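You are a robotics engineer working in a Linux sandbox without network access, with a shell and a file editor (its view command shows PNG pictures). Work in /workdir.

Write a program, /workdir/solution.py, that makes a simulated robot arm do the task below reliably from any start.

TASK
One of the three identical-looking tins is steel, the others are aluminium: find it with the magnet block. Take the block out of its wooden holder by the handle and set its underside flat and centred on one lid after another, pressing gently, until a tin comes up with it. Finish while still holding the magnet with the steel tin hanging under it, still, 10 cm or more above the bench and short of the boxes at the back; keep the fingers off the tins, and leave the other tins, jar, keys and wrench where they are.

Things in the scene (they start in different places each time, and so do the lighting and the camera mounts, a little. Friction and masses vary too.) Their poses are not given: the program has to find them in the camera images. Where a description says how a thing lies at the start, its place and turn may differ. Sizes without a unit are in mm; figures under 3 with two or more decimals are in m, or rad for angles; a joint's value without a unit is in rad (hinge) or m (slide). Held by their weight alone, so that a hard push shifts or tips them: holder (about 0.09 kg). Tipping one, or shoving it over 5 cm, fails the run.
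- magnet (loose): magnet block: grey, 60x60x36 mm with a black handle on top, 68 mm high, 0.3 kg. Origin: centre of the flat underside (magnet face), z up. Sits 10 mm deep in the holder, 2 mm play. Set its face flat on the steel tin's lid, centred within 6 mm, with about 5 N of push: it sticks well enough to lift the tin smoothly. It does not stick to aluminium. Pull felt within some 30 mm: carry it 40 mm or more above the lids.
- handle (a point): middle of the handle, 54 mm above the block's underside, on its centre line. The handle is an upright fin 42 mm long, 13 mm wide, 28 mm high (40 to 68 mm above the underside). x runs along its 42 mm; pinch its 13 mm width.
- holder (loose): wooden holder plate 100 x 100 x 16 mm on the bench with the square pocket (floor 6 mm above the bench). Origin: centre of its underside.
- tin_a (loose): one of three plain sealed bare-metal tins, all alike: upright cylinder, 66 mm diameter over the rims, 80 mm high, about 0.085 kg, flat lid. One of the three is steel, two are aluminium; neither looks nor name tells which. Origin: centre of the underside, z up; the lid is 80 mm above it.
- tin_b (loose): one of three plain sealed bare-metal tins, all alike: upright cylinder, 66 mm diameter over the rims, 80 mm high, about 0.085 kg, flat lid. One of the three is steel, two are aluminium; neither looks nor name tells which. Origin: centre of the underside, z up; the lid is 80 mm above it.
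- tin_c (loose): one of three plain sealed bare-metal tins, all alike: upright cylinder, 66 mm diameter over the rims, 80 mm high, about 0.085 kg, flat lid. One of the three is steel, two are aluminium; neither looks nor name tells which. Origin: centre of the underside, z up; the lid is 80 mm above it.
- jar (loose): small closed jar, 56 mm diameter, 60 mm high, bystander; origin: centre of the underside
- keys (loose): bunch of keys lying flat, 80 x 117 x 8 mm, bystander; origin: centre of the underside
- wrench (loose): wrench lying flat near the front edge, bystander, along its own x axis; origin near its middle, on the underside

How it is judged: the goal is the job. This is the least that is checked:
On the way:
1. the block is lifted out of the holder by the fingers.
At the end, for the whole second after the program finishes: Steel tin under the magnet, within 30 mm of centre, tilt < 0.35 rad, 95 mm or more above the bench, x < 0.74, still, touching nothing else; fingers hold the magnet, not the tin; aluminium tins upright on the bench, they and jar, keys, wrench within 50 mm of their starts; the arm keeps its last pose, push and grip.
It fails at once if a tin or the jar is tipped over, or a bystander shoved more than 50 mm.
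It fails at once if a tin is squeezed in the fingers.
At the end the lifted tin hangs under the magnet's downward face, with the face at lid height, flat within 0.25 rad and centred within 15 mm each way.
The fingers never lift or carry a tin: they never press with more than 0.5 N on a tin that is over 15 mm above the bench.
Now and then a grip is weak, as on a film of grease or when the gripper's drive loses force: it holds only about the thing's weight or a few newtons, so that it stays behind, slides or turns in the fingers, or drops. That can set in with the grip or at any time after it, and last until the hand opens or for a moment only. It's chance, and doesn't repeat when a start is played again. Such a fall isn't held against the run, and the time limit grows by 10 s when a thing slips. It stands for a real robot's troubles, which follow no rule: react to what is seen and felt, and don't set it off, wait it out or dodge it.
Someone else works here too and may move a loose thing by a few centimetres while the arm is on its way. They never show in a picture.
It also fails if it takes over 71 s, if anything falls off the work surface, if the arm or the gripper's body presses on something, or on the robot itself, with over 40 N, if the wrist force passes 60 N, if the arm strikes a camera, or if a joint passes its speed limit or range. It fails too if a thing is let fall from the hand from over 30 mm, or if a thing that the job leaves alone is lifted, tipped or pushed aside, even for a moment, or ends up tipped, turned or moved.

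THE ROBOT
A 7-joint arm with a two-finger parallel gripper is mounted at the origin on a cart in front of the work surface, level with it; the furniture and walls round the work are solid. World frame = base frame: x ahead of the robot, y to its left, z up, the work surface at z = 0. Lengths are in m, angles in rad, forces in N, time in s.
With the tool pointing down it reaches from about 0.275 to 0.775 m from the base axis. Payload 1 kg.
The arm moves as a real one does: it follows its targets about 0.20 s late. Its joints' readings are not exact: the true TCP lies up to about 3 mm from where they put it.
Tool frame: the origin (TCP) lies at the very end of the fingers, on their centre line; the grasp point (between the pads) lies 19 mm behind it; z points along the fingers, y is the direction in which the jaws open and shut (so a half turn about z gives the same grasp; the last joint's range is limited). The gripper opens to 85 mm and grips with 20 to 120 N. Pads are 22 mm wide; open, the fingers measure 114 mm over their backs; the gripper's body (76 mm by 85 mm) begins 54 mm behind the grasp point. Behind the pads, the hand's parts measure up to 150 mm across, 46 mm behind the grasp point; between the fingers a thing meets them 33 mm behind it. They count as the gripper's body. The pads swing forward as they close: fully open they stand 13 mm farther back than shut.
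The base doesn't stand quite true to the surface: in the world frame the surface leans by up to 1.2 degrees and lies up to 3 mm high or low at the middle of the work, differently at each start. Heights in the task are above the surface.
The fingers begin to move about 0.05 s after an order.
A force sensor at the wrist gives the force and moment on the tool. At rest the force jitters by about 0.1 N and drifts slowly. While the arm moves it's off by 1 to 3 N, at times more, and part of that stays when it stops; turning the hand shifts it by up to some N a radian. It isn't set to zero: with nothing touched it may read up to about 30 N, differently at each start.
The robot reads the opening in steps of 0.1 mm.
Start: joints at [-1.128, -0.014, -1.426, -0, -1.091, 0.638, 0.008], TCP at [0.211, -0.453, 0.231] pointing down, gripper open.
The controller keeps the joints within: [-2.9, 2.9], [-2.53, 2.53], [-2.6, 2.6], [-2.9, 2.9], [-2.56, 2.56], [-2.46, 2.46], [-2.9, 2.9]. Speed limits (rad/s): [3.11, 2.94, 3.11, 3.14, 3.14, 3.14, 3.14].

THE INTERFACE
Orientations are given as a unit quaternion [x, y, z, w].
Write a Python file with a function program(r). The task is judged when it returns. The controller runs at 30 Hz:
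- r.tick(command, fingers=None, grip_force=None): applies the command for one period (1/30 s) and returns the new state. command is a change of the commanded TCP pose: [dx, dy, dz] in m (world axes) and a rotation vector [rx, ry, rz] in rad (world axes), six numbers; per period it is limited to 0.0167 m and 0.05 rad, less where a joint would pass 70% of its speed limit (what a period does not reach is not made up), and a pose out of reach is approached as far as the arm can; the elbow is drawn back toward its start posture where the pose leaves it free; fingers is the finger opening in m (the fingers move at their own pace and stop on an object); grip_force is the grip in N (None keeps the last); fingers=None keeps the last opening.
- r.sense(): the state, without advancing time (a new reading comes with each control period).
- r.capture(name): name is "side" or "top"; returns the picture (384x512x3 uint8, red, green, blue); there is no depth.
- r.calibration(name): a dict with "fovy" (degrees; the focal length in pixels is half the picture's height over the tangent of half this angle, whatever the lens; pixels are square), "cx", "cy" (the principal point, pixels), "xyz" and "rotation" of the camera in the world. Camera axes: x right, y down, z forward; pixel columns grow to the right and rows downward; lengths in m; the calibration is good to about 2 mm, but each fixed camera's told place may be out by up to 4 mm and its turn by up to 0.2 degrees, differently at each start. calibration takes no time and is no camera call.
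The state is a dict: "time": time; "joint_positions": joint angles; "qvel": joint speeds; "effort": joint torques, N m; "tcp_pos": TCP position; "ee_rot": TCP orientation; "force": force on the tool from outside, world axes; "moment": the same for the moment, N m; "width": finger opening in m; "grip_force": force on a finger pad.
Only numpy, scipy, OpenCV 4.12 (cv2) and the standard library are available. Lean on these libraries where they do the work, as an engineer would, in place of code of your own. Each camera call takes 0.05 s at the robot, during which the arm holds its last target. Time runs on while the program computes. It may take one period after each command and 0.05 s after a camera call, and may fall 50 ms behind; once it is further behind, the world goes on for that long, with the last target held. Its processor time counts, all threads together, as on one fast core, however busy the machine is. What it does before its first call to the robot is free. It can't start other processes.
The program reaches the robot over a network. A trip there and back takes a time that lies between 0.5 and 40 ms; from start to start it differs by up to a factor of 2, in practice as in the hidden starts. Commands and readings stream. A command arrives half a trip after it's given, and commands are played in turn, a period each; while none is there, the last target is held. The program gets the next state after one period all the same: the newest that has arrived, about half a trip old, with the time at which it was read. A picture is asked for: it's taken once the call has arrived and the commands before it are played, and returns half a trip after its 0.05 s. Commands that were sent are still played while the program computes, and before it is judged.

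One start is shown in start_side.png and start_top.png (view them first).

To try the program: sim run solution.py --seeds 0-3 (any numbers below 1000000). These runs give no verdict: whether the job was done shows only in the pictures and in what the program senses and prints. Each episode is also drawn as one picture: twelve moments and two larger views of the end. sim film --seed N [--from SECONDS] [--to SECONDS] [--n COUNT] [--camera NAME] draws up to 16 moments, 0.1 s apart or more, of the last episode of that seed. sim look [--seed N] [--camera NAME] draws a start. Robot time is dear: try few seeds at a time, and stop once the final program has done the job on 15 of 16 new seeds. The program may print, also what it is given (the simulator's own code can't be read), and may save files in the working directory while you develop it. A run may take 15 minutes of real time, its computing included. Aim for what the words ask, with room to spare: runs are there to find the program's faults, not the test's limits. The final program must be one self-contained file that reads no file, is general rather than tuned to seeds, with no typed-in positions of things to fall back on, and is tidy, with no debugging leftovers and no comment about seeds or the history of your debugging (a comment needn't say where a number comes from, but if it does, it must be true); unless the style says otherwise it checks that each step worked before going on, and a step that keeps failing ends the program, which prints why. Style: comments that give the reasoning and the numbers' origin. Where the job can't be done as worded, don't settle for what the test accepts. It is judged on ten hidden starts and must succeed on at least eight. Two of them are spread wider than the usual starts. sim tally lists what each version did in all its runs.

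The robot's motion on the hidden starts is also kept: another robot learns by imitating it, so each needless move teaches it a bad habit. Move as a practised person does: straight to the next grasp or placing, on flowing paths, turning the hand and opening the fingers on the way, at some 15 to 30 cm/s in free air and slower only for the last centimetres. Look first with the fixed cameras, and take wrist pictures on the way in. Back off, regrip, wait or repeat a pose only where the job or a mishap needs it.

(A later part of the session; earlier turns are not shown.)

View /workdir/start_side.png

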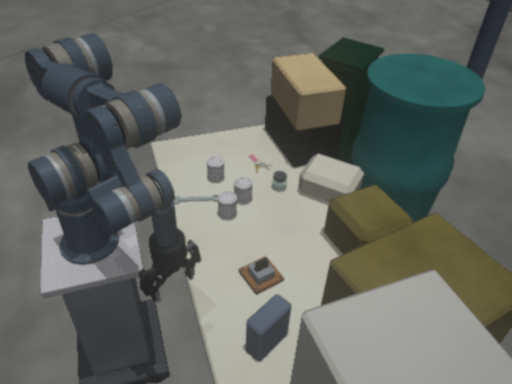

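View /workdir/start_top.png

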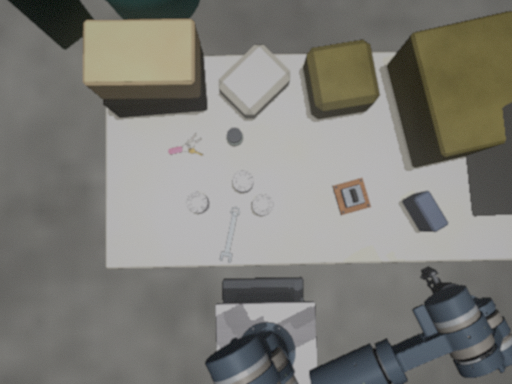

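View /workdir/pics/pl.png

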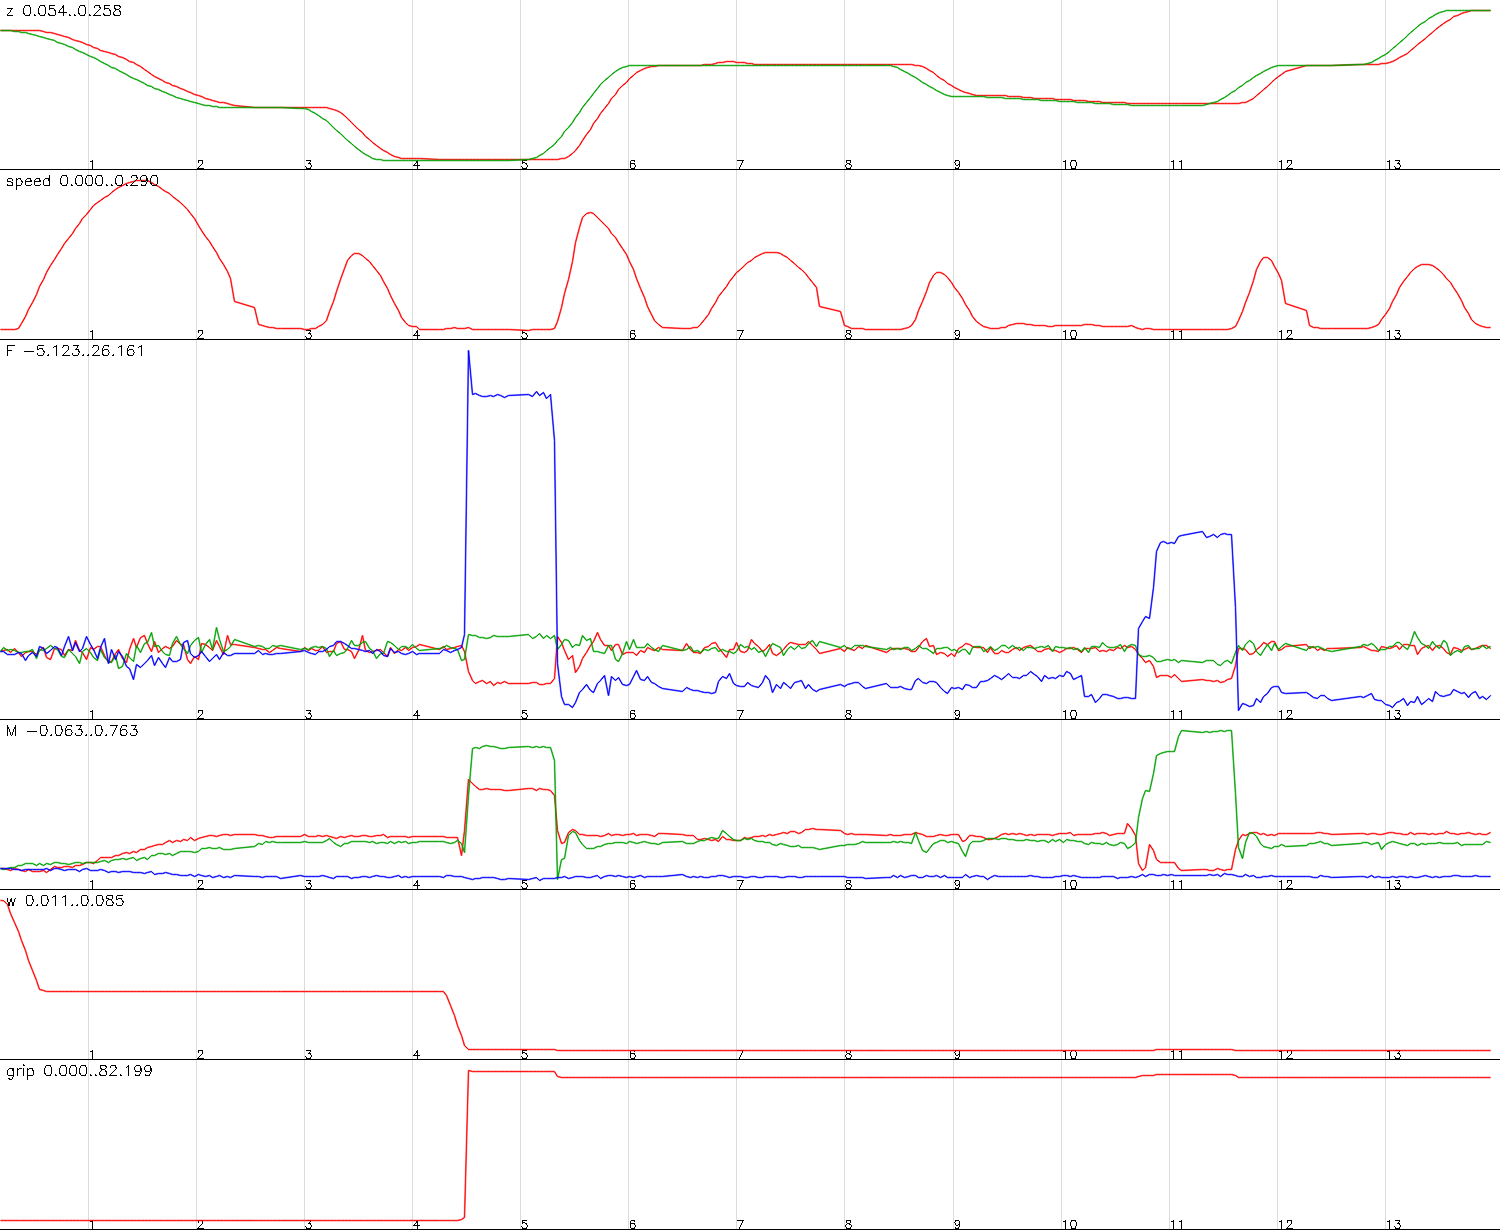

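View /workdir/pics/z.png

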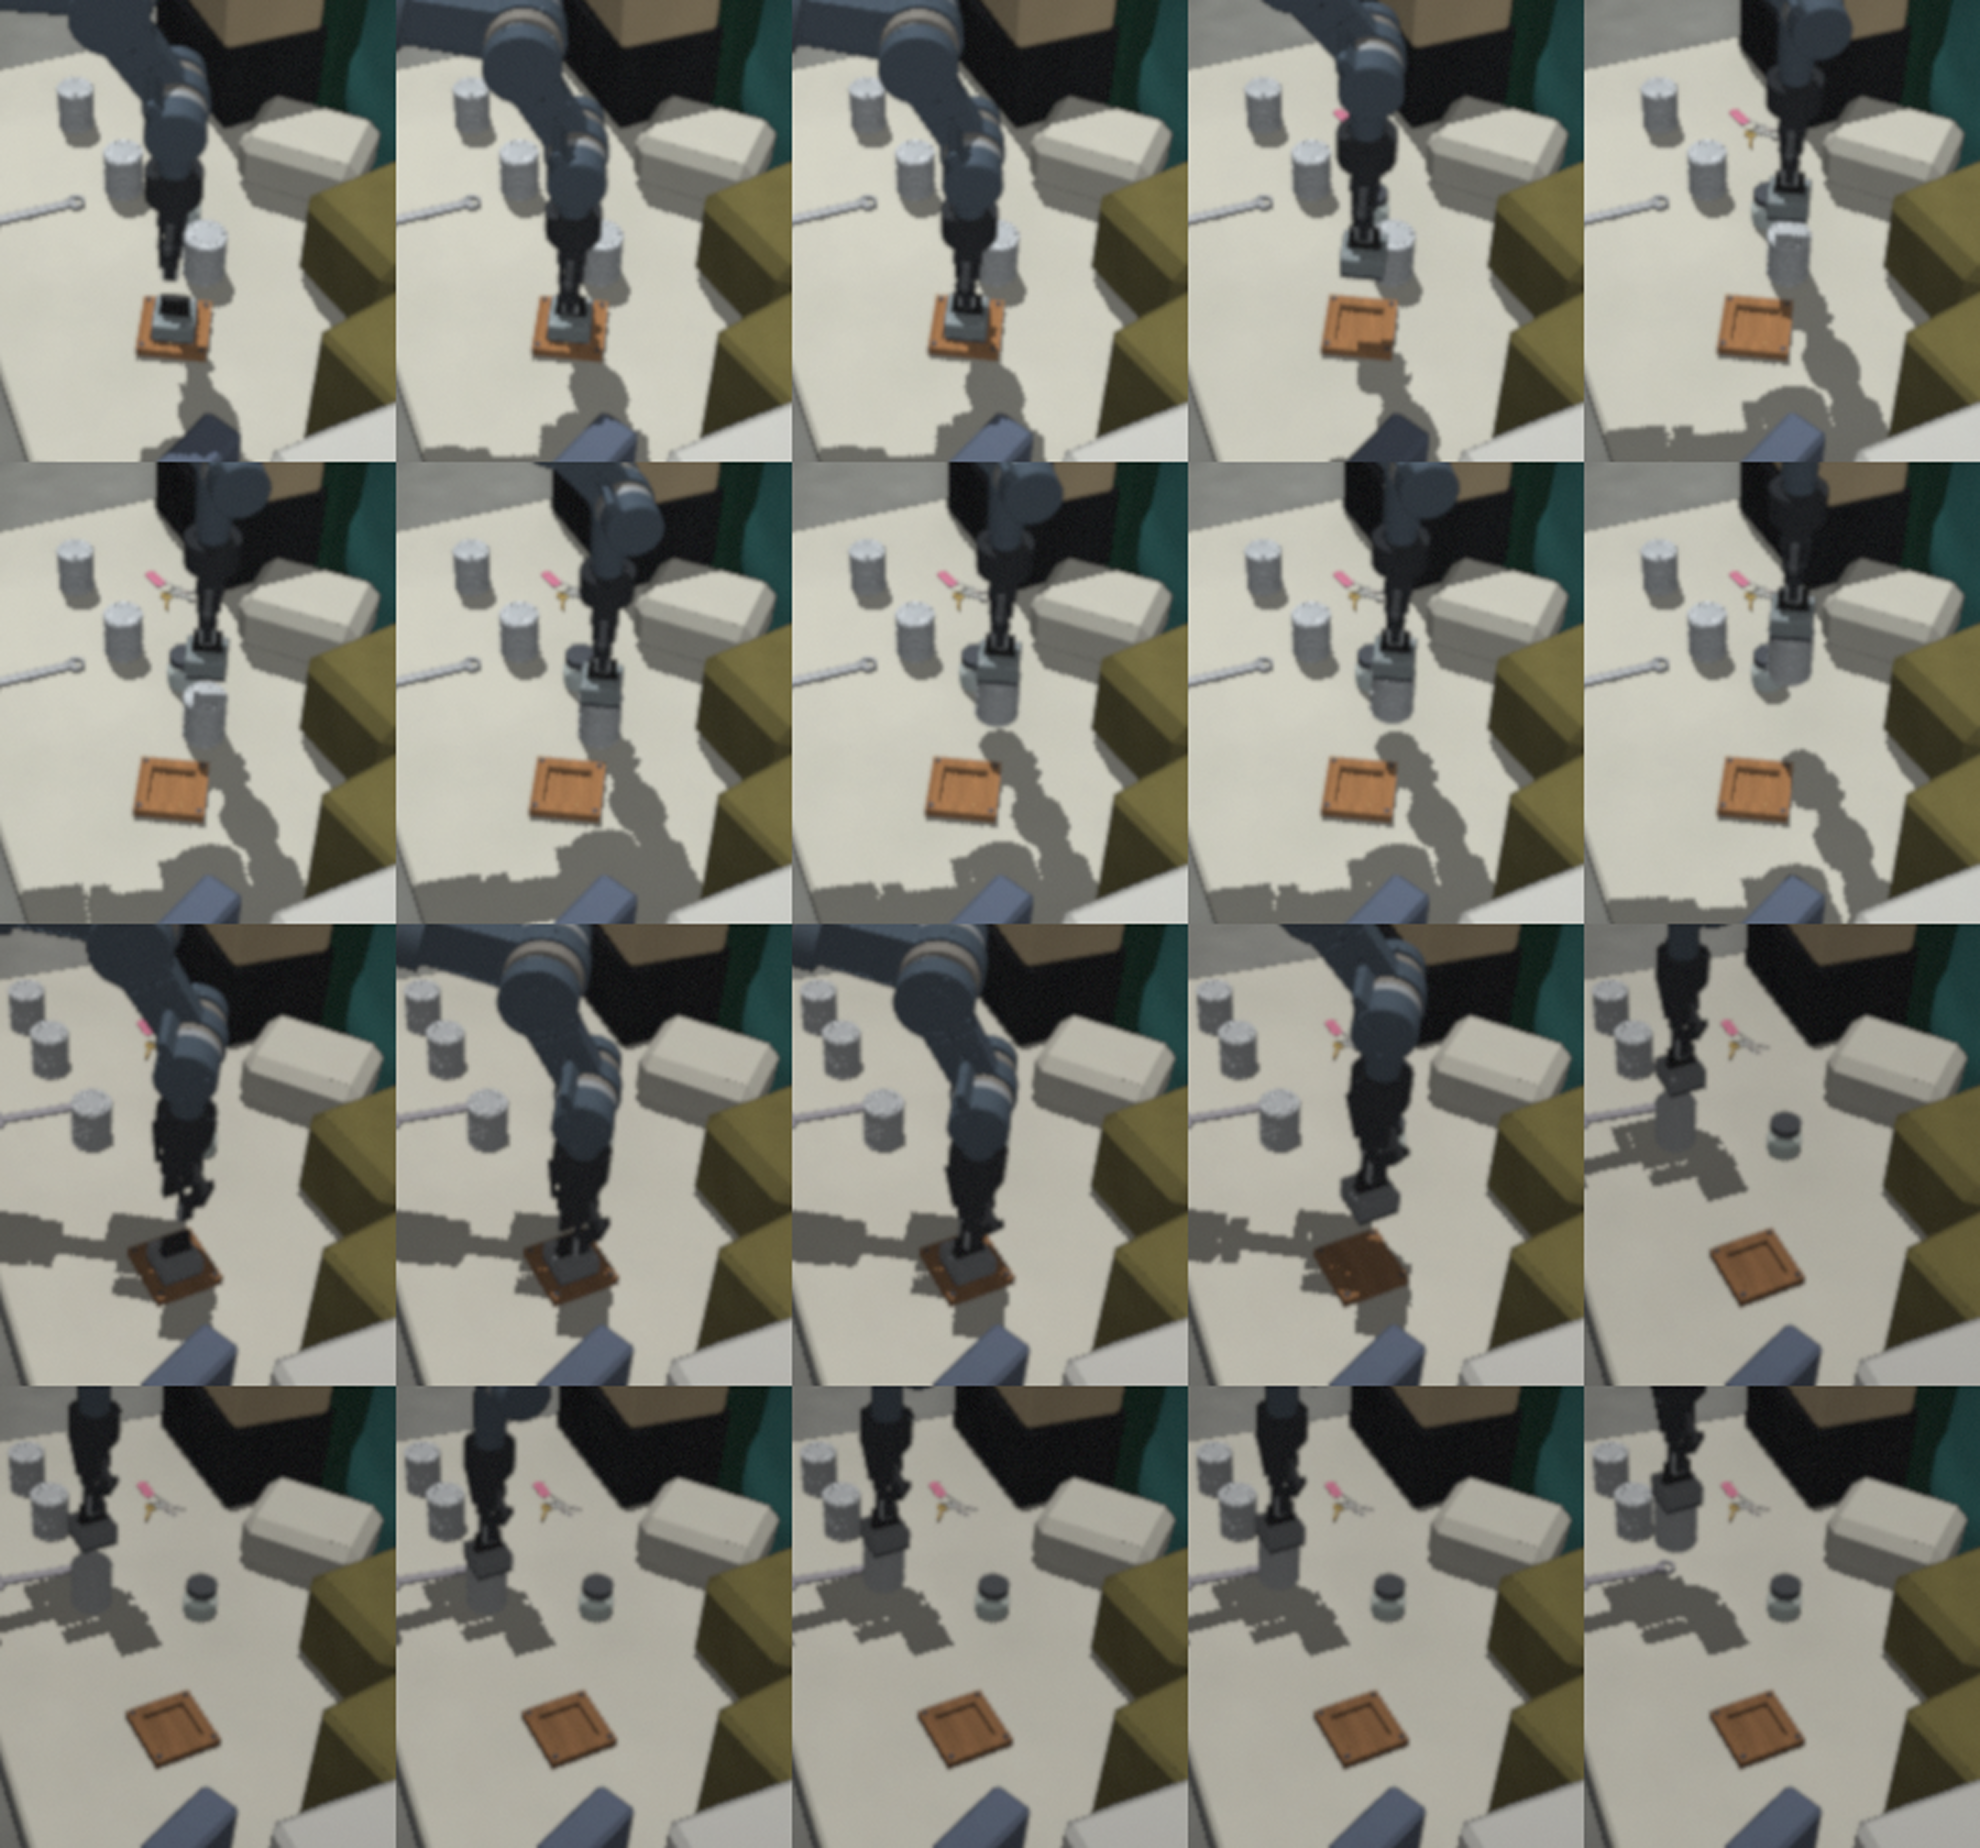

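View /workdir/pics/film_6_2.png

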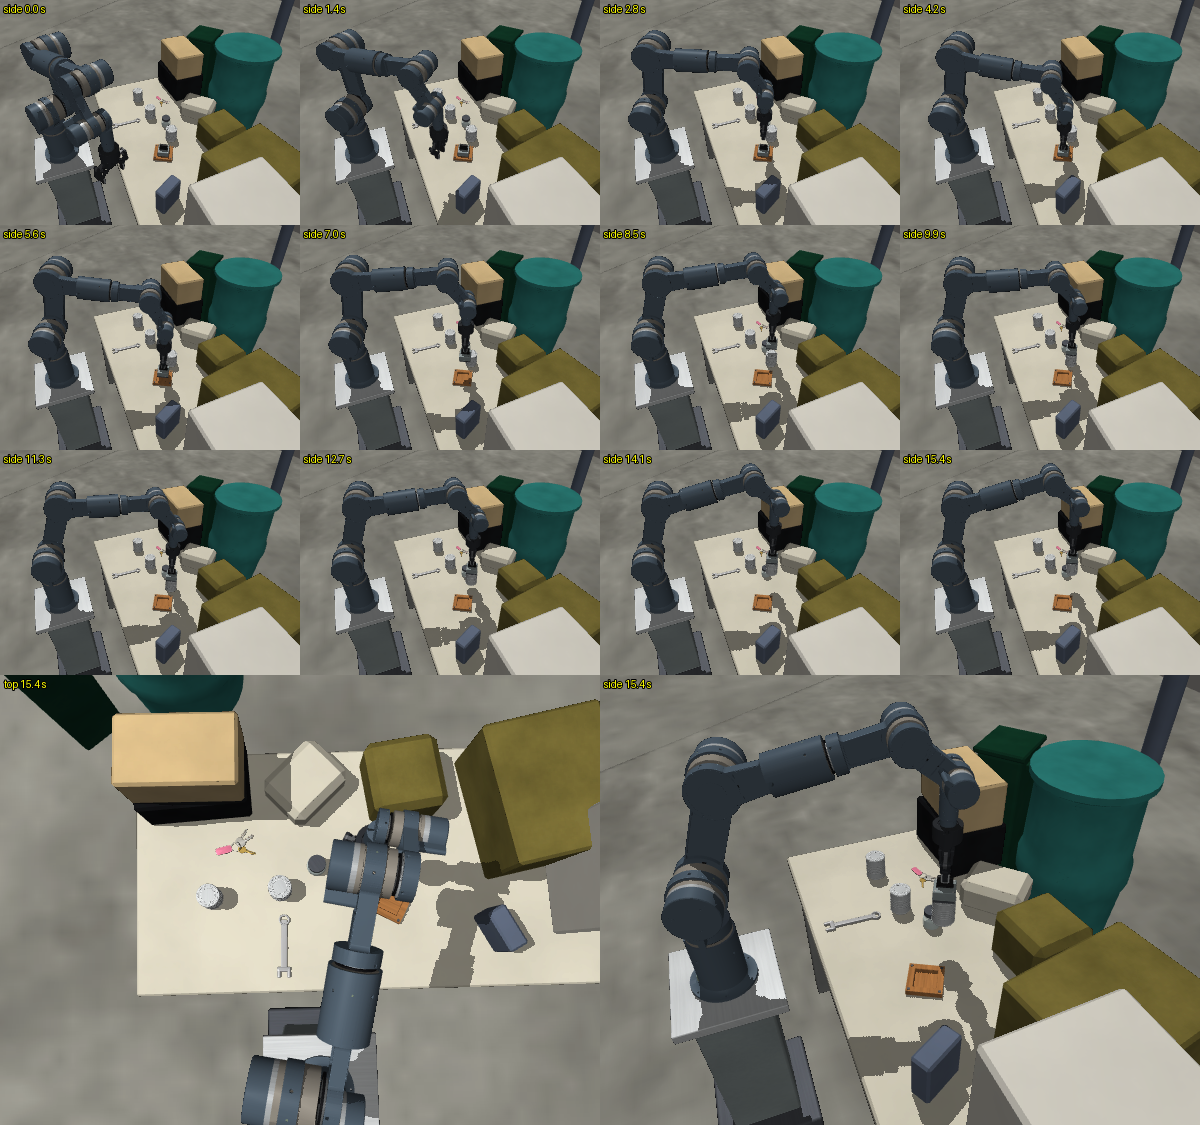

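```bash
cd /workdir; cat > solution.py <<'E'
"""Find the steel tin with the magnet block and hold it up.

Both fixed cameras survey the bench before the arm moves. From then on the arm hides its
work from the top camera, so the side camera checks each target on the way in and each
result on the way out. Heights are finished by touch. Units: m, rad, N, s.
A pose is [x, y, z, yaw] of a thing's origin.
"""
from collections import deque

import cv2
import numpy as np
from scipy.optimize import least_squares
from scipy.spatial.transform import Rotation

RATE = 30
UP = np.array([0.0, 0.0, 1.0])

# Sizes from the task description.
TIN_RADIUS, TIN_HEIGHT = 0.033, 0.080
JAR_RADIUS, JAR_HEIGHT = 0.028, 0.060
POCKET_FLOOR = 0.006
HANDLE_TOP = 0.068
CENTRED = 0.006             # how near the lid's centre the block is to be set

GRASP_HEIGHT = 0.046        # fingertips over the block's face: 6 mm above the handle's foot
OPENING = 0.040             # 13 mm clear on each side of the handle
GRIP = 35.0                 # ample for 4 N; the pads push down as they squeeze (22 N at 80 N)
CARRY_GAP = 0.055           # over the lids: the 40 mm asked, and room to see under the block
SHOW_HEIGHT = 0.125         # tin over the bench at the end: the 100 mm asked, and a margin
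SHOW_MAX_X = 0.68           # a tin's radius and a margin short of the 0.74 limit
PRESS = 5.0
CREEP = 0.004               # contact is stiff and the arm 0.2 s late: 8 mm/s overshot to 14 N
CREEP_FROM = 0.003          # about the error in a lid's height as the cameras give it
MOVED = 0.004               # a larger shift between two pictures is more than their noise
SLIPPED = 0.005             # the same for the block in the fingers, seen while the arm moves
TRIES = 4


class Failure(Exception):
    """A step keeps failing; the message says which."""


class BlockLost(Exception):
    """The handle has left the fingers."""


# ---------------------------------------------------------------- shapes

def box(length, width, z0, z1):
    return np.array([[x * length / 2, y * width / 2, z]
                     for x in (-1, 1) for y in (-1, 1) for z in (z0, z1)])


def cylinder(radius, z0, z1):
    a = np.linspace(0, 2 * np.pi, 24, endpoint=False)
    return np.array([[radius * np.cos(t), radius * np.sin(t), z] for t in a for z in (z0, z1)])


def posed(points, pose):
    c, s = np.cos(pose[3]), np.sin(pose[3])
    return points @ np.array([[c, s, 0], [-s, c, 0], [0, 0, 1]]) + pose[:3]


def flat_distance(a, b):
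    return float(np.hypot(a[0] - b[0], a[1] - b[1]))


# A model is a list of convex solids, each with its material.
TIN_SOLID = cylinder(TIN_RADIUS, 0, TIN_HEIGHT)
JAR_SOLID = cylinder(JAR_RADIUS, 0, JAR_HEIGHT)
BLOCK_SOLID = box(0.060, 0.060, 0, 0.036)
HANDLE_SOLID = box(0.042, 0.013, 0.036, HANDLE_TOP)
TIN = [(TIN_SOLID, "metal")]
BLOCK = [(BLOCK_SOLID, "metal")]
SEATED_BLOCK = [(box(0.060, 0.060, 0.010, 0.036), "metal")]     # what shows above the pocket
BLOCK_IN_HOLDER = SEATED_BLOCK + [(box(0.1, 0.1, -POCKET_FLOOR, 0.010), "wood")]
BLOCK_WITH_TIN = BLOCK + [(TIN_SOLID - UP * TIN_HEIGHT, "metal")]
# Fingers and gripper body about the TCP, generously: only used to mask them in pictures.
HAND_SOLIDS = [box(0.030, 0.070, 0, 0.06), box(0.09, 0.15, 0.05, 0.30)]
# The part of the bench that the arm can work on.
WORK_AREA = box(0.50, 1.10, 0, 0) + [0.52, 0, 0]


# ---------------------------------------------------------------- vision

class Camera:
    """A pinhole camera; straight edges show no distortion worth correcting."""
    SHAPE = (384, 512)

    def __init__(self, calibration):
        self.eye = np.array(calibration["xyz"], float)
        self.axes = Rotation.from_quat(calibration["rotation"]).as_matrix()
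        self.focal = self.SHAPE[0] / 2 / np.tan(np.radians(calibration["fovy"]) / 2)
        self.centre = np.array([calibration["cx"], calibration["cy"]])
        self.work = self.mask([WORK_AREA])

    def corrected(self, error):
        """Place and axes after a shift error[:3] and a turn error[3:]."""
        return self.eye + error[:3], cv2.Rodrigues(error[3:])[0] @ self.axes

    def project(self, points, mount=None):
        eye, axes = mount or (self.eye, self.axes)
        p = (points - eye) @ axes
        return p[..., :2] / p[..., 2:] * self.focal + self.centre

    def point(self, pixel, z):
        """Where the ray through a pixel is at height z."""
        ray = self.axes @ np.append((pixel - self.centre) / self.focal, 1)
        return self.eye + ray * (z - self.eye[2]) / ray[2]

    def mask(self, solids, grow=0):
        """Silhouette of convex solids, grown (or shrunk) by some pixels."""
        mask = np.zeros(self.SHAPE, np.uint8)
        for solid in solids:
            corners = np.round(self.project(solid) * 16).astype(np.int32)
            cv2.fillConvexPoly(mask, cv2.convexHull(corners), 1, shift=4)
        if grow:
            change = cv2.dilate if grow > 0 else cv2.erode
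            mask = change(mask, np.ones((3, 3), np.uint8), iterations=abs(grow))
        return mask > 0


def is_made_of(material, hue):
    """Hues as measured: bench 0, tins 0.09, block and jar 0.15 to 0.2, wood -0.45."""
    return hue > 0.045 if material == "metal" else hue < -0.2


class Picture:
    """One picture as brightness and hue, both relative to the bench.

    The lids are as bright as the cream bench, but bluer. Hue, the ratio of blue to red and
    green, tells them apart in any light, and shadows hardly show in it.
    """
    PROBE = np.arange(-2.5, 2.6, 0.5)       # pixels across an outline, from inside to outside
    BLUR = 0.45                             # pixels, the scale of an edge's S-shaped profile

    def __init__(self, camera, rgb):
        self.camera = camera
        red, green, blue = cv2.split(rgb.astype(np.float32))
        light = (red + green) / 2 + 1
        ratio = (blue + 1) / light
        lights, ratios = light[camera.work][::7], ratio[camera.work][::7]
        bench = np.percentile(lights, 70)
        self.light = light / bench
        self.hue = ratio - np.median(ratios[np.abs(lights / bench - 1) < 0.1])

    def edges(self, model, pose, hidden):
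        """Find the model's outline close to where the pose puts it.

        Returns the model's points, the pixels where they were found, and the outward
        normals. Stretches that are hidden, or that lie against the same material, drop out.
        """
        found = []
        for solid, material in model:
            corners = self.camera.project(posed(solid, pose))
            ring = cv2.convexHull(corners.astype(np.float32), returnPoints=False)[:, 0]
            ring = np.append(ring, ring[0])
            sides = np.diff(corners[ring], axis=0)
            lengths = np.linalg.norm(sides, axis=1)
            along = np.append(0, np.cumsum(lengths))
            spots = np.arange(0.5, along[-1], 1.0)
            points = np.column_stack([np.interp(spots, along, c) for c in solid[ring].T])
            side = np.searchsorted(along, spots) - 1
            normals = sides[side][:, ::-1] * [1, -1] / lengths[side, None]
            pixels = self.camera.project(posed(points, pose))
            probes = (pixels[:, None] + self.PROBE[:, None] * normals[:, None]).astype(np.float32)
            hue, light, covered = (cv2.remap(image, probes, None, cv2.INTER_LINEAR)
                                   for image in (self.hue, self.light, hidden.view(np.uint8)))
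            inner, outer = hue[:, :2].mean(1), hue[:, -2:].mean(1)
            good = (is_made_of(material, inner) & ~is_made_of(material, outer)
                    & (np.abs(inner - outer) > 0.05) & ~covered.any(1) & (light.min(1) > 0.1))
            share = (hue[good] - outer[good, None]) / (inner - outer)[good, None]
            offset = 0.5 * share.clip(-0.2, 1.2).sum(1) - 2.75
            # A blurred pixel takes its hue from the brighter side, which displaces the edge.
            offset += self.BLUR * np.log(light[good, -3:].mean(1) / light[good, :3].mean(1))
            found.append((points[good], pixels[good] + offset[:, None] * normals[good], normals[good]))
        return [np.vstack(column) for column in zip(*found)]

    def misfit(self, edges, pose, mount=None):
        points, pixels, normals = edges
        return ((self.camera.project(posed(points, pose), mount) - pixels) * normals).sum(1)

    def fit(self, model, pose, freedoms, hidden):
        """Refine a pose along the given freedoms; None if the model isn't there."""
        for _ in range(3):
            edges = self.edges(model, pose, hidden)
            if len(edges[0]) < 12:
                return None
            # The weak pull toward no change holds whatever the visible edges leave open.
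            step = least_squares(
                lambda s: np.append(self.misfit(edges, pose + s @ freedoms), 0.1 * s),
                np.zeros(len(freedoms)), loss="soft_l1", f_scale=0.4, ftol=1e-2).x
            pose = pose + step @ freedoms
            if np.abs(step).max() < 0.7:
                break
        body = self.camera.mask([posed(model[0][0], pose)], -1) & ~hidden
        agreeing = np.abs(self.misfit(edges, pose)) < 0.8
        return pose if agreeing.sum() >= 12 and self.gaps(body) < 0.1 * body.sum() else None

    def gaps(self, region):
        """How many pixels of a region show something other than metal."""
        return int((~is_made_of("metal", self.hue[region])).sum())

    def search(self, model, pose, hidden, reach, turns=(0.0,)):
        """The pose, to a pixel, whose silhouette fits best within reach at the same height."""
        middle = pose[:3] + UP * model[0][0][:, 2].mean()
        pixel = self.camera.project(middle)
        slack = int(reach * self.camera.focal / np.linalg.norm(middle - self.camera.eye)) + 1
        size = 56                           # pixels, enough for the holder in either camera

        def patch(image, margin):
            return cv2.getRectSubPix(image, (size + 2 * margin + 1,) * 2, tuple(np.round(pixel)),
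                                     patchType=cv2.CV_32F)

        hue, visible = patch(self.hue, slack), 1 - patch(hidden.view(np.uint8), slack)
        shifts = np.mgrid[-slack:slack + 1, -slack:slack + 1]
        best = (-np.inf, None, None)
        for turn in turns:
            # A tie goes to the place where the thing was last seen.
            score = -0.5 * np.hypot(*shifts) - 10 * abs(turn)
            for solid, material in model:
                mask = self.camera.mask([posed(solid, pose + [0, 0, 0, turn])])
                inside = patch(mask.view(np.uint8), 0)
                rim = cv2.dilate(inside, np.ones((5, 5))) - inside
                same = is_made_of(material, hue) * visible
                other = visible - same
                # Metal may stand in front of anything, so only bare bench refutes a place.
                bare = other * ~is_made_of("metal", hue)
                score = (score + cv2.matchTemplate(same - 3 * bare, inside, cv2.TM_CCORR)
                         + cv2.matchTemplate(other, rim, cv2.TM_CCORR))
            _, top, _, at = cv2.minMaxLoc(score)
            best = max(best, (top, turn, at), key=lambda b: b[0])
        _, turn, at = best
        place = self.camera.point(pixel + at - slack, middle[2])
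        return np.array([place[0], place[1], pose[2], pose[3] + turn])

    def discs(self, region, radius, height, count):
        """Poses of up to `count` upright cylinders that fill `region` as seen from above."""
        size = radius * self.camera.focal / (self.camera.eye[2] - height)
        distance = np.hypot(*np.mgrid[-18:19, -18:19])
        disc, ring = distance < size - 0.5, (distance > size + 1.5) & (distance < size + 5)
        score = cv2.filter2D(region.astype(np.float32), -1, disc / disc.sum() - ring / ring.sum())
        score *= self.camera.work
        poses = []
        for _ in range(count):
            _, top, _, at = cv2.minMaxLoc(score)
            if top > 0.75:                  # a free-standing disc scores 1, a box's corner 0.6
                poses.append(np.append(self.camera.point(at, height / 2)[:2], [0, 0]))
            cv2.circle(score, at, int(1.7 * size), 0, -1)
        return poses

    def handles(self):
        """Pixel and yaw of each small black bar seen from above, the most handle-like first."""
        closed = cv2.morphologyEx(self.light, cv2.MORPH_CLOSE, np.ones((11, 11)))
        black = (self.light < 0.5 * closed) & (self.light < 0.3) & self.camera.work
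        bars = []
        for contour in cv2.findContours(black.view(np.uint8), cv2.RETR_EXTERNAL,
                                        cv2.CHAIN_APPROX_NONE)[0]:
            if len(contour) < 16:
                continue
            places = np.array([self.camera.point(p, HANDLE_TOP)[:2] for p in contour[:, 0]])
            _, (a, b), angle = cv2.minAreaRect(places.astype(np.float32))
            unlike = abs(max(a, b) - 0.042) + abs(min(a, b) - 0.013)
            if unlike < 0.025:
                bars.append((unlike, contour[:, 0].mean(0), np.radians(angle + 90 * (b > a))))
        return [bar[1:] for bar in sorted(bars, key=lambda bar: bar[0])]


# Freedoms of a fit, scaled so that one unit moves an outline by about half a pixel.
SLIDE = np.array([[0.002, 0, 0, 0], [0, 0.002, 0, 0]])
SLIDE_AND_TURN = np.vstack([SLIDE, [0, 0, 0, 0.05]])
NOTHING_HIDDEN = np.zeros(Camera.SHAPE, bool)


class Scene:
    """Where the block, the tins and the jar are, and the cameras that see them."""

    def __init__(self, robot):
        self.robot = robot
        self.cameras = {name: Camera(robot.calibration(name)) for name in ("top", "side")}
        self.plane = np.zeros(3)            # bench: height at mid-reach, slopes along x and y
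        self.tins, self.jars = [], []
        self.block, self.block_model = None, BLOCK_IN_HOLDER

    def picture(self, name):
        return Picture(self.cameras[name], self.robot.capture(name))

    def bench(self, at, plane=None):
        return float((self.plane if plane is None else plane) @ [1, at[0] - 0.5, at[1]])

    def tins_from_above(self, top):
        pale_metal = is_made_of("metal", top.hue) & (top.hue < 0.14) & (top.light > 0.35)
        return top.discs(pale_metal, TIN_RADIUS, TIN_HEIGHT, 3)

    def clutter(self, but=None):
        """The solids of the jar and of the tins, leaving one tin out."""
        return ([posed(TIN_SOLID, tin) for i, tin in enumerate(self.tins) if i != but]
                + [posed(JAR_SOLID, jar) for jar in self.jars])

    def survey(self):
        """Find everything while the arm is out of view; False if something is missing."""
        top, side = self.picture("top"), self.picture("side")
        self.tins = self.tins_from_above(top)
        self.jars = top.discs((top.hue > 0.13) & (top.light < 0.6), JAR_RADIUS, JAR_HEIGHT, 1)
        self.block = None
        for pixel, yaw in top.handles():
            guess = np.append(top.camera.point(pixel, POCKET_FLOOR + 0.054)[:2], [POCKET_FLOOR, yaw])
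            self.block = top.fit(BLOCK_IN_HOLDER, guess, SLIDE_AND_TURN, NOTHING_HIDDEN)
            if self.block is not None:
                break
        if self.block is None or len(self.tins) < 3:
            return False
        things = [(BLOCK_IN_HOLDER, self.block)] + [(TIN, tin) for tin in self.tins]
        sightings = []
        for index, (model, pose) in enumerate(things):
            for number, picture in enumerate((top, side)):
                hidden = picture.camera.mask(self.clutter(but=index - 1))
                seen = picture.search(model, pose, hidden, 0.015) if picture is side else pose
                seen = picture.fit(model, seen, SLIDE, hidden)
                if seen is not None:
                    sightings.append((number, picture, index, picture.edges(model, seen, hidden)))
                elif picture is top:
                    return False
        self.reconcile([pose for _, pose in things], sightings)
        return True

    def reconcile(self, poses, sightings):
        """Bundle adjustment of the things' places, the bench plane and both camera mounts.

        As told, the cameras disagree by up to a centimetre. Sharing that out by the stated
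        tolerances gives the height of each thing, and lets the side camera carry on alone.
        """
        # Standard deviations: about half of the task's bounds for mounts and bench.
        mount = [0.002] * 3 + [np.radians(0.1)] * 3
        spread = np.array(mount * 2 + [0.0017, 0.012, 0.012] + [0.02, 0.02, 0.2] * len(poses))
        cameras = [self.cameras["top"], self.cameras["side"]]

        def unpack(x):
            x = x * spread
            mounts = [cameras[0].corrected(x[:6]), cameras[1].corrected(x[6:12])]
            shifted = [pose + [dx, dy, self.bench(pose, x[12:15]), turn]
                       for pose, (dx, dy, turn) in zip(poses, x[15:].reshape(-1, 3))]
            return mounts, x[12:15], shifted

        def residuals(x):
            mounts, _, shifted = unpack(x)
            return np.concatenate([x] + [picture.misfit(edges, shifted[index], mounts[number])
                                         for number, picture, index, edges in sightings])

        x = least_squares(residuals, np.zeros(len(spread)), loss="soft_l1", ftol=1e-3).x
        mounts, self.plane, (self.block, *self.tins) = unpack(x)
        for camera, (eye, axes) in zip(cameras, mounts):
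            camera.eye, camera.axes = eye, axes

    def find_fallen_block(self):
        """With the arm out of view, find the block standing upright wherever it landed."""
        top, side = self.picture("top"), self.picture("side")
        for seen in self.tins_from_above(top):
            index = int(np.argmin([flat_distance(seen, tin) for tin in self.tins]))
            seen = top.fit(TIN, seen + [0, 0, self.bench(seen), 0], SLIDE, NOTHING_HIDDEN)
            if seen is not None:
                self.tins[index] = seen
        for pixel, yaw in top.handles():
            # From above its height is unknown: take the one that the side camera bears out.
            options = []
            for height in (0.0, POCKET_FLOOR, 0.016, JAR_HEIGHT, TIN_HEIGHT):
                z = self.bench(top.camera.point(pixel, 0)) + height
                guess = np.append(top.camera.point(pixel, z + 0.054)[:2], [z, yaw])
                model = SEATED_BLOCK if height == POCKET_FLOOR else BLOCK
                pose = top.fit(model, guess, SLIDE_AND_TURN, NOTHING_HIDDEN)
                if pose is None:
                    continue
                handle = side.camera.mask([posed(HANDLE_SOLID, pose)])
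                body = side.camera.mask([posed(model[0][0], pose)])
                unlike = side.light[handle].mean() + side.gaps(body) / body.sum()
                options.append((unlike, model, pose))
            if options:
                unlike, model, pose = min(options, key=lambda option: option[0])
                if unlike < 0.45:           # a black handle on a solid body gives about 0.25
                    self.block_model, self.block = model, pose
                    return True
        return False


# ---------------------------------------------------------------- motion

class Arm:
    """Moves as a sum of minimum-jerk strokes; overlapping them rounds the corners."""

    def __init__(self, robot):
        self.robot = robot
        self.state = robot.sense()
        self.target = self.pose()           # the commanded TCP pose
        self.home = self.target.copy()
        self.strokes = []                   # each [displacement, periods, periods done]
        self.fingers = None
        self.holding = False
        self.lifts = deque([self.state["force"][2]] * 9, maxlen=9)

    def pose(self):
        axes = Rotation.from_quat(self.state["ee_rot"]).as_matrix()
        return np.append(self.state["tcp_pos"], np.arctan2(axes[1, 0], axes[0, 0]))

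    @staticmethod
    def progress(t):
        return t ** 3 * (10 - 15 * t + 6 * t * t)

    def goal(self):
        """Where the strokes under way will leave the target."""
        return self.target + sum(d * (1 - self.progress(k / n)) for d, n, k in self.strokes)

    def stroke(self, xy=None, z=None, yaw=None, at_least=0.0):
        """Start a stroke to the given coordinates; returns its duration."""
        now = self.goal()
        to = now.copy()
        for part, value in ((slice(0, 2), xy), (2, z), (3, yaw)):
            if value is not None:
                to[part] = value
        move = to - now
        # The peak is 1.875 times the mean speed: this keeps it near 0.3 m/s and 1.4 rad/s.
        duration = max(0.35 + np.linalg.norm(move[:3]) / 0.18, abs(move[3]) / 0.75, at_least)
        self.strokes.append([move, int(np.ceil(duration * RATE)), 0])
        return duration

    def tick(self, rise=0.0):
        step = np.array([0, 0, rise, 0.0])
        for stroke in self.strokes:
            move, periods, done = stroke
            step += move * (self.progress((done + 1) / periods) - self.progress(done / periods))
            stroke[2] += 1
        self.strokes = [stroke for stroke in self.strokes if stroke[2] < stroke[1]]
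        self.target += step
        self.state = self.robot.tick([*step[:3], 0, 0, step[3]], self.fingers, GRIP)
        self.lifts.append(self.state["force"][2])
        if self.holding and self.state["width"] < 0.006:    # half the handle's width
            raise BlockLost

    def run(self, seconds):
        for _ in range(round(seconds * RATE)):
            self.tick()

    def finish(self, early=0.0):
        """Play the strokes until `early` seconds before the last one ends."""
        while any(n - k > early * RATE for _, n, k in self.strokes):
            self.tick()

    def halt(self):
        self.strokes = []

    def recent_lift(self):
        """The upward force a moment ago: the sensor's zero wanders, so pushes count from here."""
        return float(np.median(list(self.lifts)[:6]))

    def release(self):
        self.holding, self.fingers = False, OPENING


# ---------------------------------------------------------------- the job

class Job:
    def __init__(self, robot):
        self.robot = robot
        self.scene = Scene(robot)
        self.arm = Arm(robot)
        self.in_hand = np.zeros(4)          # block pose less TCP pose; the hand never turns with it
        self.untried = [0, 1, 2]
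        self.slipping = False

    def look(self):
        """A side picture, the TCP pose when it was taken, and the hand's solids."""
        arm = self.arm
        before, then = arm.pose(), arm.state["time"]
        picture = self.scene.picture("side")
        arm.state = self.robot.sense()
        # The picture dates from the start of the call's 0.05 s.
        share = max(0.0, 1 - 0.05 / max(arm.state["time"] - then, 0.05))
        tcp = np.append(before[:3] + share * (arm.pose() - before)[:3], arm.target[3])
        return picture, tcp, [posed(solid, tcp) for solid in HAND_SOLIDS]

    def carry_height(self):
        """TCP height that keeps the block's face well above the highest lid."""
        return max(tin[2] for tin in self.scene.tins) + TIN_HEIGHT + CARRY_GAP - self.in_hand[2]

    # ---- picking the block up

    def grasp_yaw(self):
        """Of the grasps a half turn apart, the nearest that the last joint can keep everywhere."""
        bearings = np.array([np.arctan2(p[1], p[0]) for p in self.scene.tins + [self.scene.block]])
        options = self.scene.block[3] + np.pi * np.arange(-3, 4)
        # That joint stands at about yaw less bearing, and its range is 2.9 each way.
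        return min(options, key=lambda yaw: (max(np.abs(yaw - bearings).max(), 2.3),
                                             abs(yaw - self.arm.target[3])))

    def see_block(self):
        """The resting block's pose, looked for within a few centimetres of the last known."""
        scene = self.scene
        picture, _, hand = self.look()
        hidden = picture.camera.mask(hand + [posed(HANDLE_SOLID, scene.block)] * 0)
        pose = picture.search(scene.block_model, scene.block, hidden, 0.07, np.arange(-3, 4) * 0.2)
        return picture.fit(scene.block_model, pose, SLIDE_AND_TURN, hidden)

    def reach_for_handle(self):
        """Swing in over the handle and down around it; False if the fingers are stopped."""
        arm, scene = self.arm, self.scene
        arm.release()
        for _ in range(TRIES):
            block = scene.block
            # Clear of the handle and of the lids until the hand is over the block.
            hover = max(block[2] + HANDLE_TOP, scene.bench(block) + TIN_HEIGHT) + 0.035
            duration = arm.stroke(xy=block[:2], yaw=self.grasp_yaw())
            arm.run(0.25 * duration)
            arm.stroke(z=hover, at_least=0.75 * duration)
            arm.finish(early=0.25)
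            arm.stroke(z=block[2] + GRASP_HEIGHT, at_least=0.9)
            arm.run(0.25)
            seen = self.see_block()
            if seen is None or (flat_distance(seen, block) < MOVED and abs(seen[3] - block[3]) < 0.12):
                break
            print("The block has been moved; following it.")
            scene.block = seen
            arm.halt()
        else:
            raise Failure("the block is never where it was last seen")
        free = arm.recent_lift()
        while arm.strokes or arm.pose()[2] > arm.target[2] + 0.003:
            arm.tick()
            if arm.lifts[-1] - free > 8 or arm.state["time"] > 1e9:
                return False
        return True

    def pinch(self):
        """Close on the handle and note how the block lies in the hand; False if it is missed."""
        arm, scene = self.arm, self.scene
        arm.fingers = 0.0
        for _ in range(RATE):
            arm.tick()
            if arm.state["grip_force"] > 0.7 * GRIP:
                break
        if not 0.008 < arm.state["width"] < 0.016:          # the handle reads 11 to 13 mm
            return False
        # The pads centre the block across the handle, so see where it has ended up. Cameras
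        # and arm then share one error at block and lid, which cancels in the placing.
        picture, tcp, hand = self.look()
        block = np.append(scene.block[:3], tcp[3])
        model = scene.block_model[:1]
        seen = picture.fit(model, block, SLIDE, picture.camera.mask(hand))
        if seen is not None and flat_distance(seen, tcp) < 0.015:
            block = seen
        scene.block, self.in_hand = block, block - tcp
        arm.holding, self.slipping = True, False
        return True

    def pick_up(self):
        for _ in range(TRIES):
            if self.reach_for_handle() and self.pinch():
                return
            print("Missed the handle; looking again.")
            self.find_block_again()
        raise Failure("could not get hold of the handle")

    def find_block_again(self):
        """After a miss or a loss: look from here if the block stayed behind, else from afar."""
        arm, scene = self.arm, self.scene
        arm.halt()
        arm.release()
        stayed = flat_distance(arm.pose(), scene.block) < 0.02
        arm.stroke(z=max(arm.target[2], scene.block[2] + HANDLE_TOP + 0.045))
        arm.finish()
        arm.run(0.2)
        seen = self.see_block() if stayed else None
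        if seen is not None and flat_distance(seen, scene.block) < 0.01:
            scene.block = seen
            return
        arm.stroke(z=arm.home[2])
        arm.finish(early=0.35)
        arm.stroke(xy=arm.home[:2], yaw=arm.home[3])
        arm.finish()
        if not any(scene.find_fallen_block() for _ in range(TRIES)):
            raise Failure("the block is not to be seen standing upright within reach")

    def regrip(self):
        """Take a fresh, full grip while the block rests on a lid."""
        print("The grip is slipping; taking a fresh one.")
        arm = self.arm
        arm.release()
        arm.run(0.3)
        arm.stroke(z=self.scene.block[2] + GRASP_HEIGHT)
        arm.finish()
        arm.run(0.1)
        if not self.pinch():
            raise BlockLost

    # ---- trying a tin

    def check_grip(self, picture, tcp, hidden, model):
        """See whether the block has slid down in the fingers, and allow for it."""
        expected = tcp + self.in_hand
        across = np.cross(picture.camera.axes[:, 2], UP)
        freedoms = 0.002 * np.array([[*across / np.linalg.norm(across), 0], [*UP, 0]])
        for sag in (0.0, 0.008, 0.016):     # a fit reaches 8 mm; the pads cover 22 mm of handle
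            seen = picture.fit(model, expected - [0, 0, sag, 0], freedoms, hidden)
            if seen is not None:
                if expected[2] - seen[2] > SLIPPED:
                    self.in_hand, self.slipping = seen - tcp, True
                return

    def see_tin(self, index, picture, solids):
        tin = self.scene.tins[index]
        hidden = picture.camera.mask(solids + self.scene.clutter(but=index))
        seen = picture.fit(TIN, picture.search(TIN, tin, hidden, 0.07), SLIDE, hidden)
        if seen is not None:
            seen[2] += self.scene.bench(seen) - self.scene.bench(tin)
        return seen

    def lid_level(self, index):
        """TCP height at which the block's face should meet a lid."""
        return self.scene.tins[index][2] + TIN_HEIGHT - self.in_hand[2]

    def carry_to(self, index):
        """Carry the block over a tin and start down, checking tin and grip on the way in."""
        arm, scene = self.arm, self.scene
        for _ in range(TRIES):
            tin = scene.tins[index]
            arm.stroke(xy=tin[:2] - self.in_hand[:2])
            arm.finish(early=0.2)
            arm.stroke(z=self.lid_level(index) + CREEP_FROM, at_least=0.8)
            arm.run(0.2)
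            picture, tcp, hand = self.look()
            self.check_grip(picture, tcp, picture.camera.mask(hand), BLOCK)
            seen = self.see_tin(index, picture, hand + [posed(BLOCK_SOLID, tcp + self.in_hand)])
            if seen is None or flat_distance(seen, tin) < MOVED:
                if self.slipping:
                    arm.halt()
                    arm.stroke(xy=tin[:2] - self.in_hand[:2], z=self.lid_level(index) + 2 * CREEP_FROM)
                return
            print("The tin has been moved; following it.")
            scene.tins[index] = seen
            arm.halt()
            arm.stroke(z=self.carry_height())
        raise Failure("the tin is never where it was last seen")

    def press(self, index):
        """Finish the descent by touch and press; False if no lid is met."""
        arm, scene = self.arm, self.scene
        arm.finish(early=0.2)
        while True:
            arm.tick(-CREEP / RATE)
            free = arm.recent_lift()
            if arm.lifts[-1] - free > 2.5:  # five times the jitter at this speed
                break
            if arm.pose()[2] < self.lid_level(index) - 0.012:
                return False
        arm.halt()
        touched = arm.pose()
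        for _ in range(RATE):
            arm.run(0.2)                    # what was already commanded arrives
            push = arm.lifts[-1] - free
            if push > 0.8 * PRESS:
                break
            arm.tick(-0.0003)               # about 3 N more
        print("PRESS", index, "push %.1f" % push, "dz %.4f" % (touched[2] - self.lid_level(index)))
        scene.block, scene.block_model = touched + self.in_hand, BLOCK
        scene.block[2] = scene.tins[index][2] + TIN_HEIGHT
        if touched[2] - self.lid_level(index) > SLIPPED or arm.state["grip_force"] < 0.5 * GRIP:
            self.slipping = True
        return True

    def set_on(self, index):
        """Set the block centred on a lid and press it there."""
        arm, scene = self.arm, self.scene
        for _ in range(TRIES):
            self.carry_to(index)
            if self.press(index):
                picture, tcp, hand = self.look()
                seen = self.see_tin(index, picture, hand + [posed(BLOCK_SOLID, scene.block)])
                print("CENTRE", None if seen is None else np.round((seen - scene.block)[:2] * 1000, 1))
                if seen is None or flat_distance(seen, scene.block) < CENTRED + MOVED:
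                    return
                scene.tins[index] = seen
                if self.comes_up(index):
                    return
            print("The block did not land on the middle of the lid; trying again.")
            arm.stroke(z=self.carry_height())
            arm.finish(early=0.3)
        raise Failure("could not set the block on the middle of a lid")

    def hangs(self, index):
        """Whether a tin hangs from the raised block; None if the picture can't tell."""
        picture, tcp, hand = self.look()
        camera, tin = picture.camera, self.scene.tins[index]
        block = tcp + self.in_hand
        raised = posed(TIN_SOLID, np.append(tin[:2] + (block - self.scene.block)[:2],
                                            [block[2] - TIN_HEIGHT, 0]))
        standing, hanging = camera.mask([posed(TIN_SOLID, tin)], -1), camera.mask([raised], -1)
        # Bench showing through a silhouette refutes it; so does a foot nothing else explains.
        gone, empty = picture.gaps(standing), picture.gaps(hanging)
        foot = standing & ~camera.mask([raised] + self.scene.clutter(but=index), 1)
        print("HANG", gone, empty, foot.sum(), picture.gaps(foot), "rise %.3f" % (block[2] - self.scene.block[2]))
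        if gone > empty + 20:
            self.check_grip(picture, tcp, camera.mask(hand), BLOCK_WITH_TIN)
            return True
        if empty > gone + 20 or (foot.sum() > 25 and picture.gaps(foot) < 0.2 * foot.sum()):
            return False
        return None

    def show_height(self, index):
        return self.lid_level(index) + SHOW_HEIGHT

    def comes_up(self, index):
        """Lift the block off a lid and see whether the tin follows."""
        arm = self.arm
        for height in (self.carry_height(), self.show_height(index)):
            arm.stroke(z=height)
            arm.finish()
            verdict = self.hangs(index)
            if verdict is not None:
                return verdict
        raise Failure("cannot see whether the tin has come up")

    def show(self, index):
        """Raise the steel tin and hold it still; False if it must be taken afresh."""
        arm = self.arm
        if not self.slipping:
            goal = arm.goal()
            arm.stroke(xy=(min(goal[0], SHOW_MAX_X), goal[1]), z=self.show_height(index))
            arm.finish()
            arm.run(0.5)                    # the arm comes to rest; a creeping grip would show
            if not self.hangs(index):
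                return False
        return not self.slipping

    def tin_under_block(self):
        scene = self.scene
        if scene.block[2] - scene.bench(scene.block) < (JAR_HEIGHT + TIN_HEIGHT) / 2:
            return None
        return min(range(3), key=lambda i: flat_distance(scene.tins[i], scene.block))

    def try_tins(self):
        """With the block just gripped, try the tins, nearest first, until one is held up."""
        arm, scene = self.arm, self.scene
        index = self.tin_under_block()
        if index is not None and self.comes_up(index):
            self.untried = [index]
            if self.show(index):
                return True
        elif index is None:
            # Straight out of the pocket, then curve over once level with the lids.
            arm.run(0.6 * arm.stroke(z=self.carry_height()))
        for _ in range(2 * TRIES):
            if not self.untried:
                return False
            index = min(self.untried, key=lambda i: flat_distance(scene.tins[i], arm.target))
            self.set_on(index)
            if self.slipping:
                self.regrip()
            if not self.comes_up(index):
                self.untried.remove(index)
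                continue
            self.untried = [index]
            if self.show(index):
                return True
        raise Failure("the tin does not stay up")

    def run(self):
        if not any(self.scene.survey() for _ in range(TRIES)):
            raise Failure("the cameras do not show three tins and the block in its holder")
        for _ in range(TRIES):
            try:
                self.pick_up()
                if self.try_tins():
                    return
                raise Failure("none of the tins sticks to the magnet")
            except BlockLost:
                print("The block has slipped out of the fingers; fetching it.")
                self.find_block_again()
        raise Failure("the block keeps slipping out of the fingers")


def program(r):
    try:
        Job(r).run()
        print("The steel tin hangs under the magnet.")
    except Failure as reason:
        print(f"Stopped: {reason}.")
E
cat > t3.py <<'E'
import pickle,glob,time,solution as S
from solution import *
np.set_printoptions(precision=4,suppress=True,linewidth=150)
class R:
    def __init__(s,pics,cal): s.p=pics;s.c=cal
    def calibration(s,n): return s.c[n]
    def capture(s,n): return s.p[n]
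if __name__=='__main__':
  for f in sorted(glob.glob('data/g_*')):
    d=pickle.load(open(f,'rb'))
    for k in (0,1):
        t0=time.time()
        sc=Scene(R({n:d[n][k] for n in('top','side')},{n:d[n+'_cal'] for n in('top','side')}))
        ok=sc.survey();print(ok,'%.3f'%(time.time()-t0),sc.block,sc.plane,sc.jars);print('   ',*sorted([t[:3] for t in sc.tins],key=lambda t:t[1]))
E
OMP_NUM_THREADS=1 python3 t3.py
```

```text
True 0.492 [ 0.6215 -0.1793 -0.0049  0.5409] [-0.0085 -0.0192  0.0017] []
    [ 0.5646 -0.0434 -0.0097] [ 0.4548  0.0837 -0.0073] [ 0.5715  0.3234 -0.0092]
True 0.425 [ 0.6213 -0.1793 -0.0052  0.5412] [-0.0087 -0.0194  0.0016] []
    [ 0.5643 -0.0435 -0.0099] [ 0.4545  0.0839 -0.0076] [ 0.5713  0.3234 -0.0094]
True 0.392 [ 0.5083 -0.2775  0.0001  2.559 ] [-0.0025 -0.0071  0.0119] []
    [ 0.4668 -0.0629 -0.0031] [ 0.5492  0.1902 -0.0006] [ 0.6033  0.2671 -0.0001]
True 0.329 [ 0.5082 -0.2775  0.      2.5593] [-0.0026 -0.0082  0.012 ] []
    [ 0.4668 -0.0628 -0.0031] [ 0.549   0.1902 -0.0007] [ 0.603   0.2673 -0.0003]
True 0.328 [ 0.5096 -0.2664  0.004   0.0969] [-0.0039  0.001  -0.0073] []
    [ 0.4794  0.0243 -0.0041] [ 0.4661  0.2188 -0.0056] [ 0.4601  0.3509 -0.0066]
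True 0.331 [ 0.5099 -0.2665  0.0041  0.0975] [-0.004   0.0009 -0.0078] []
    [ 0.4796  0.0243 -0.0042] [ 0.4663  0.2189 -0.0057] [ 0.4604  0.3512 -0.0068]
True 0.383 [ 0.5274 -0.2168  0.0024  2.6546] [-0.0008  0.0105  0.0144] []
    [ 0.614  -0.1225 -0.0014] [0.5664 0.1012 0.0013] [0.5479 0.2995 0.004 ]
True 0.407 [ 0.5274 -0.2167  0.0024  2.6546] [-0.0008  0.012   0.0144] []
    [ 0.614  -0.1223 -0.0013] [0.5664 0.1014 0.0014] [0.5479 0.2996 0.0041]
```

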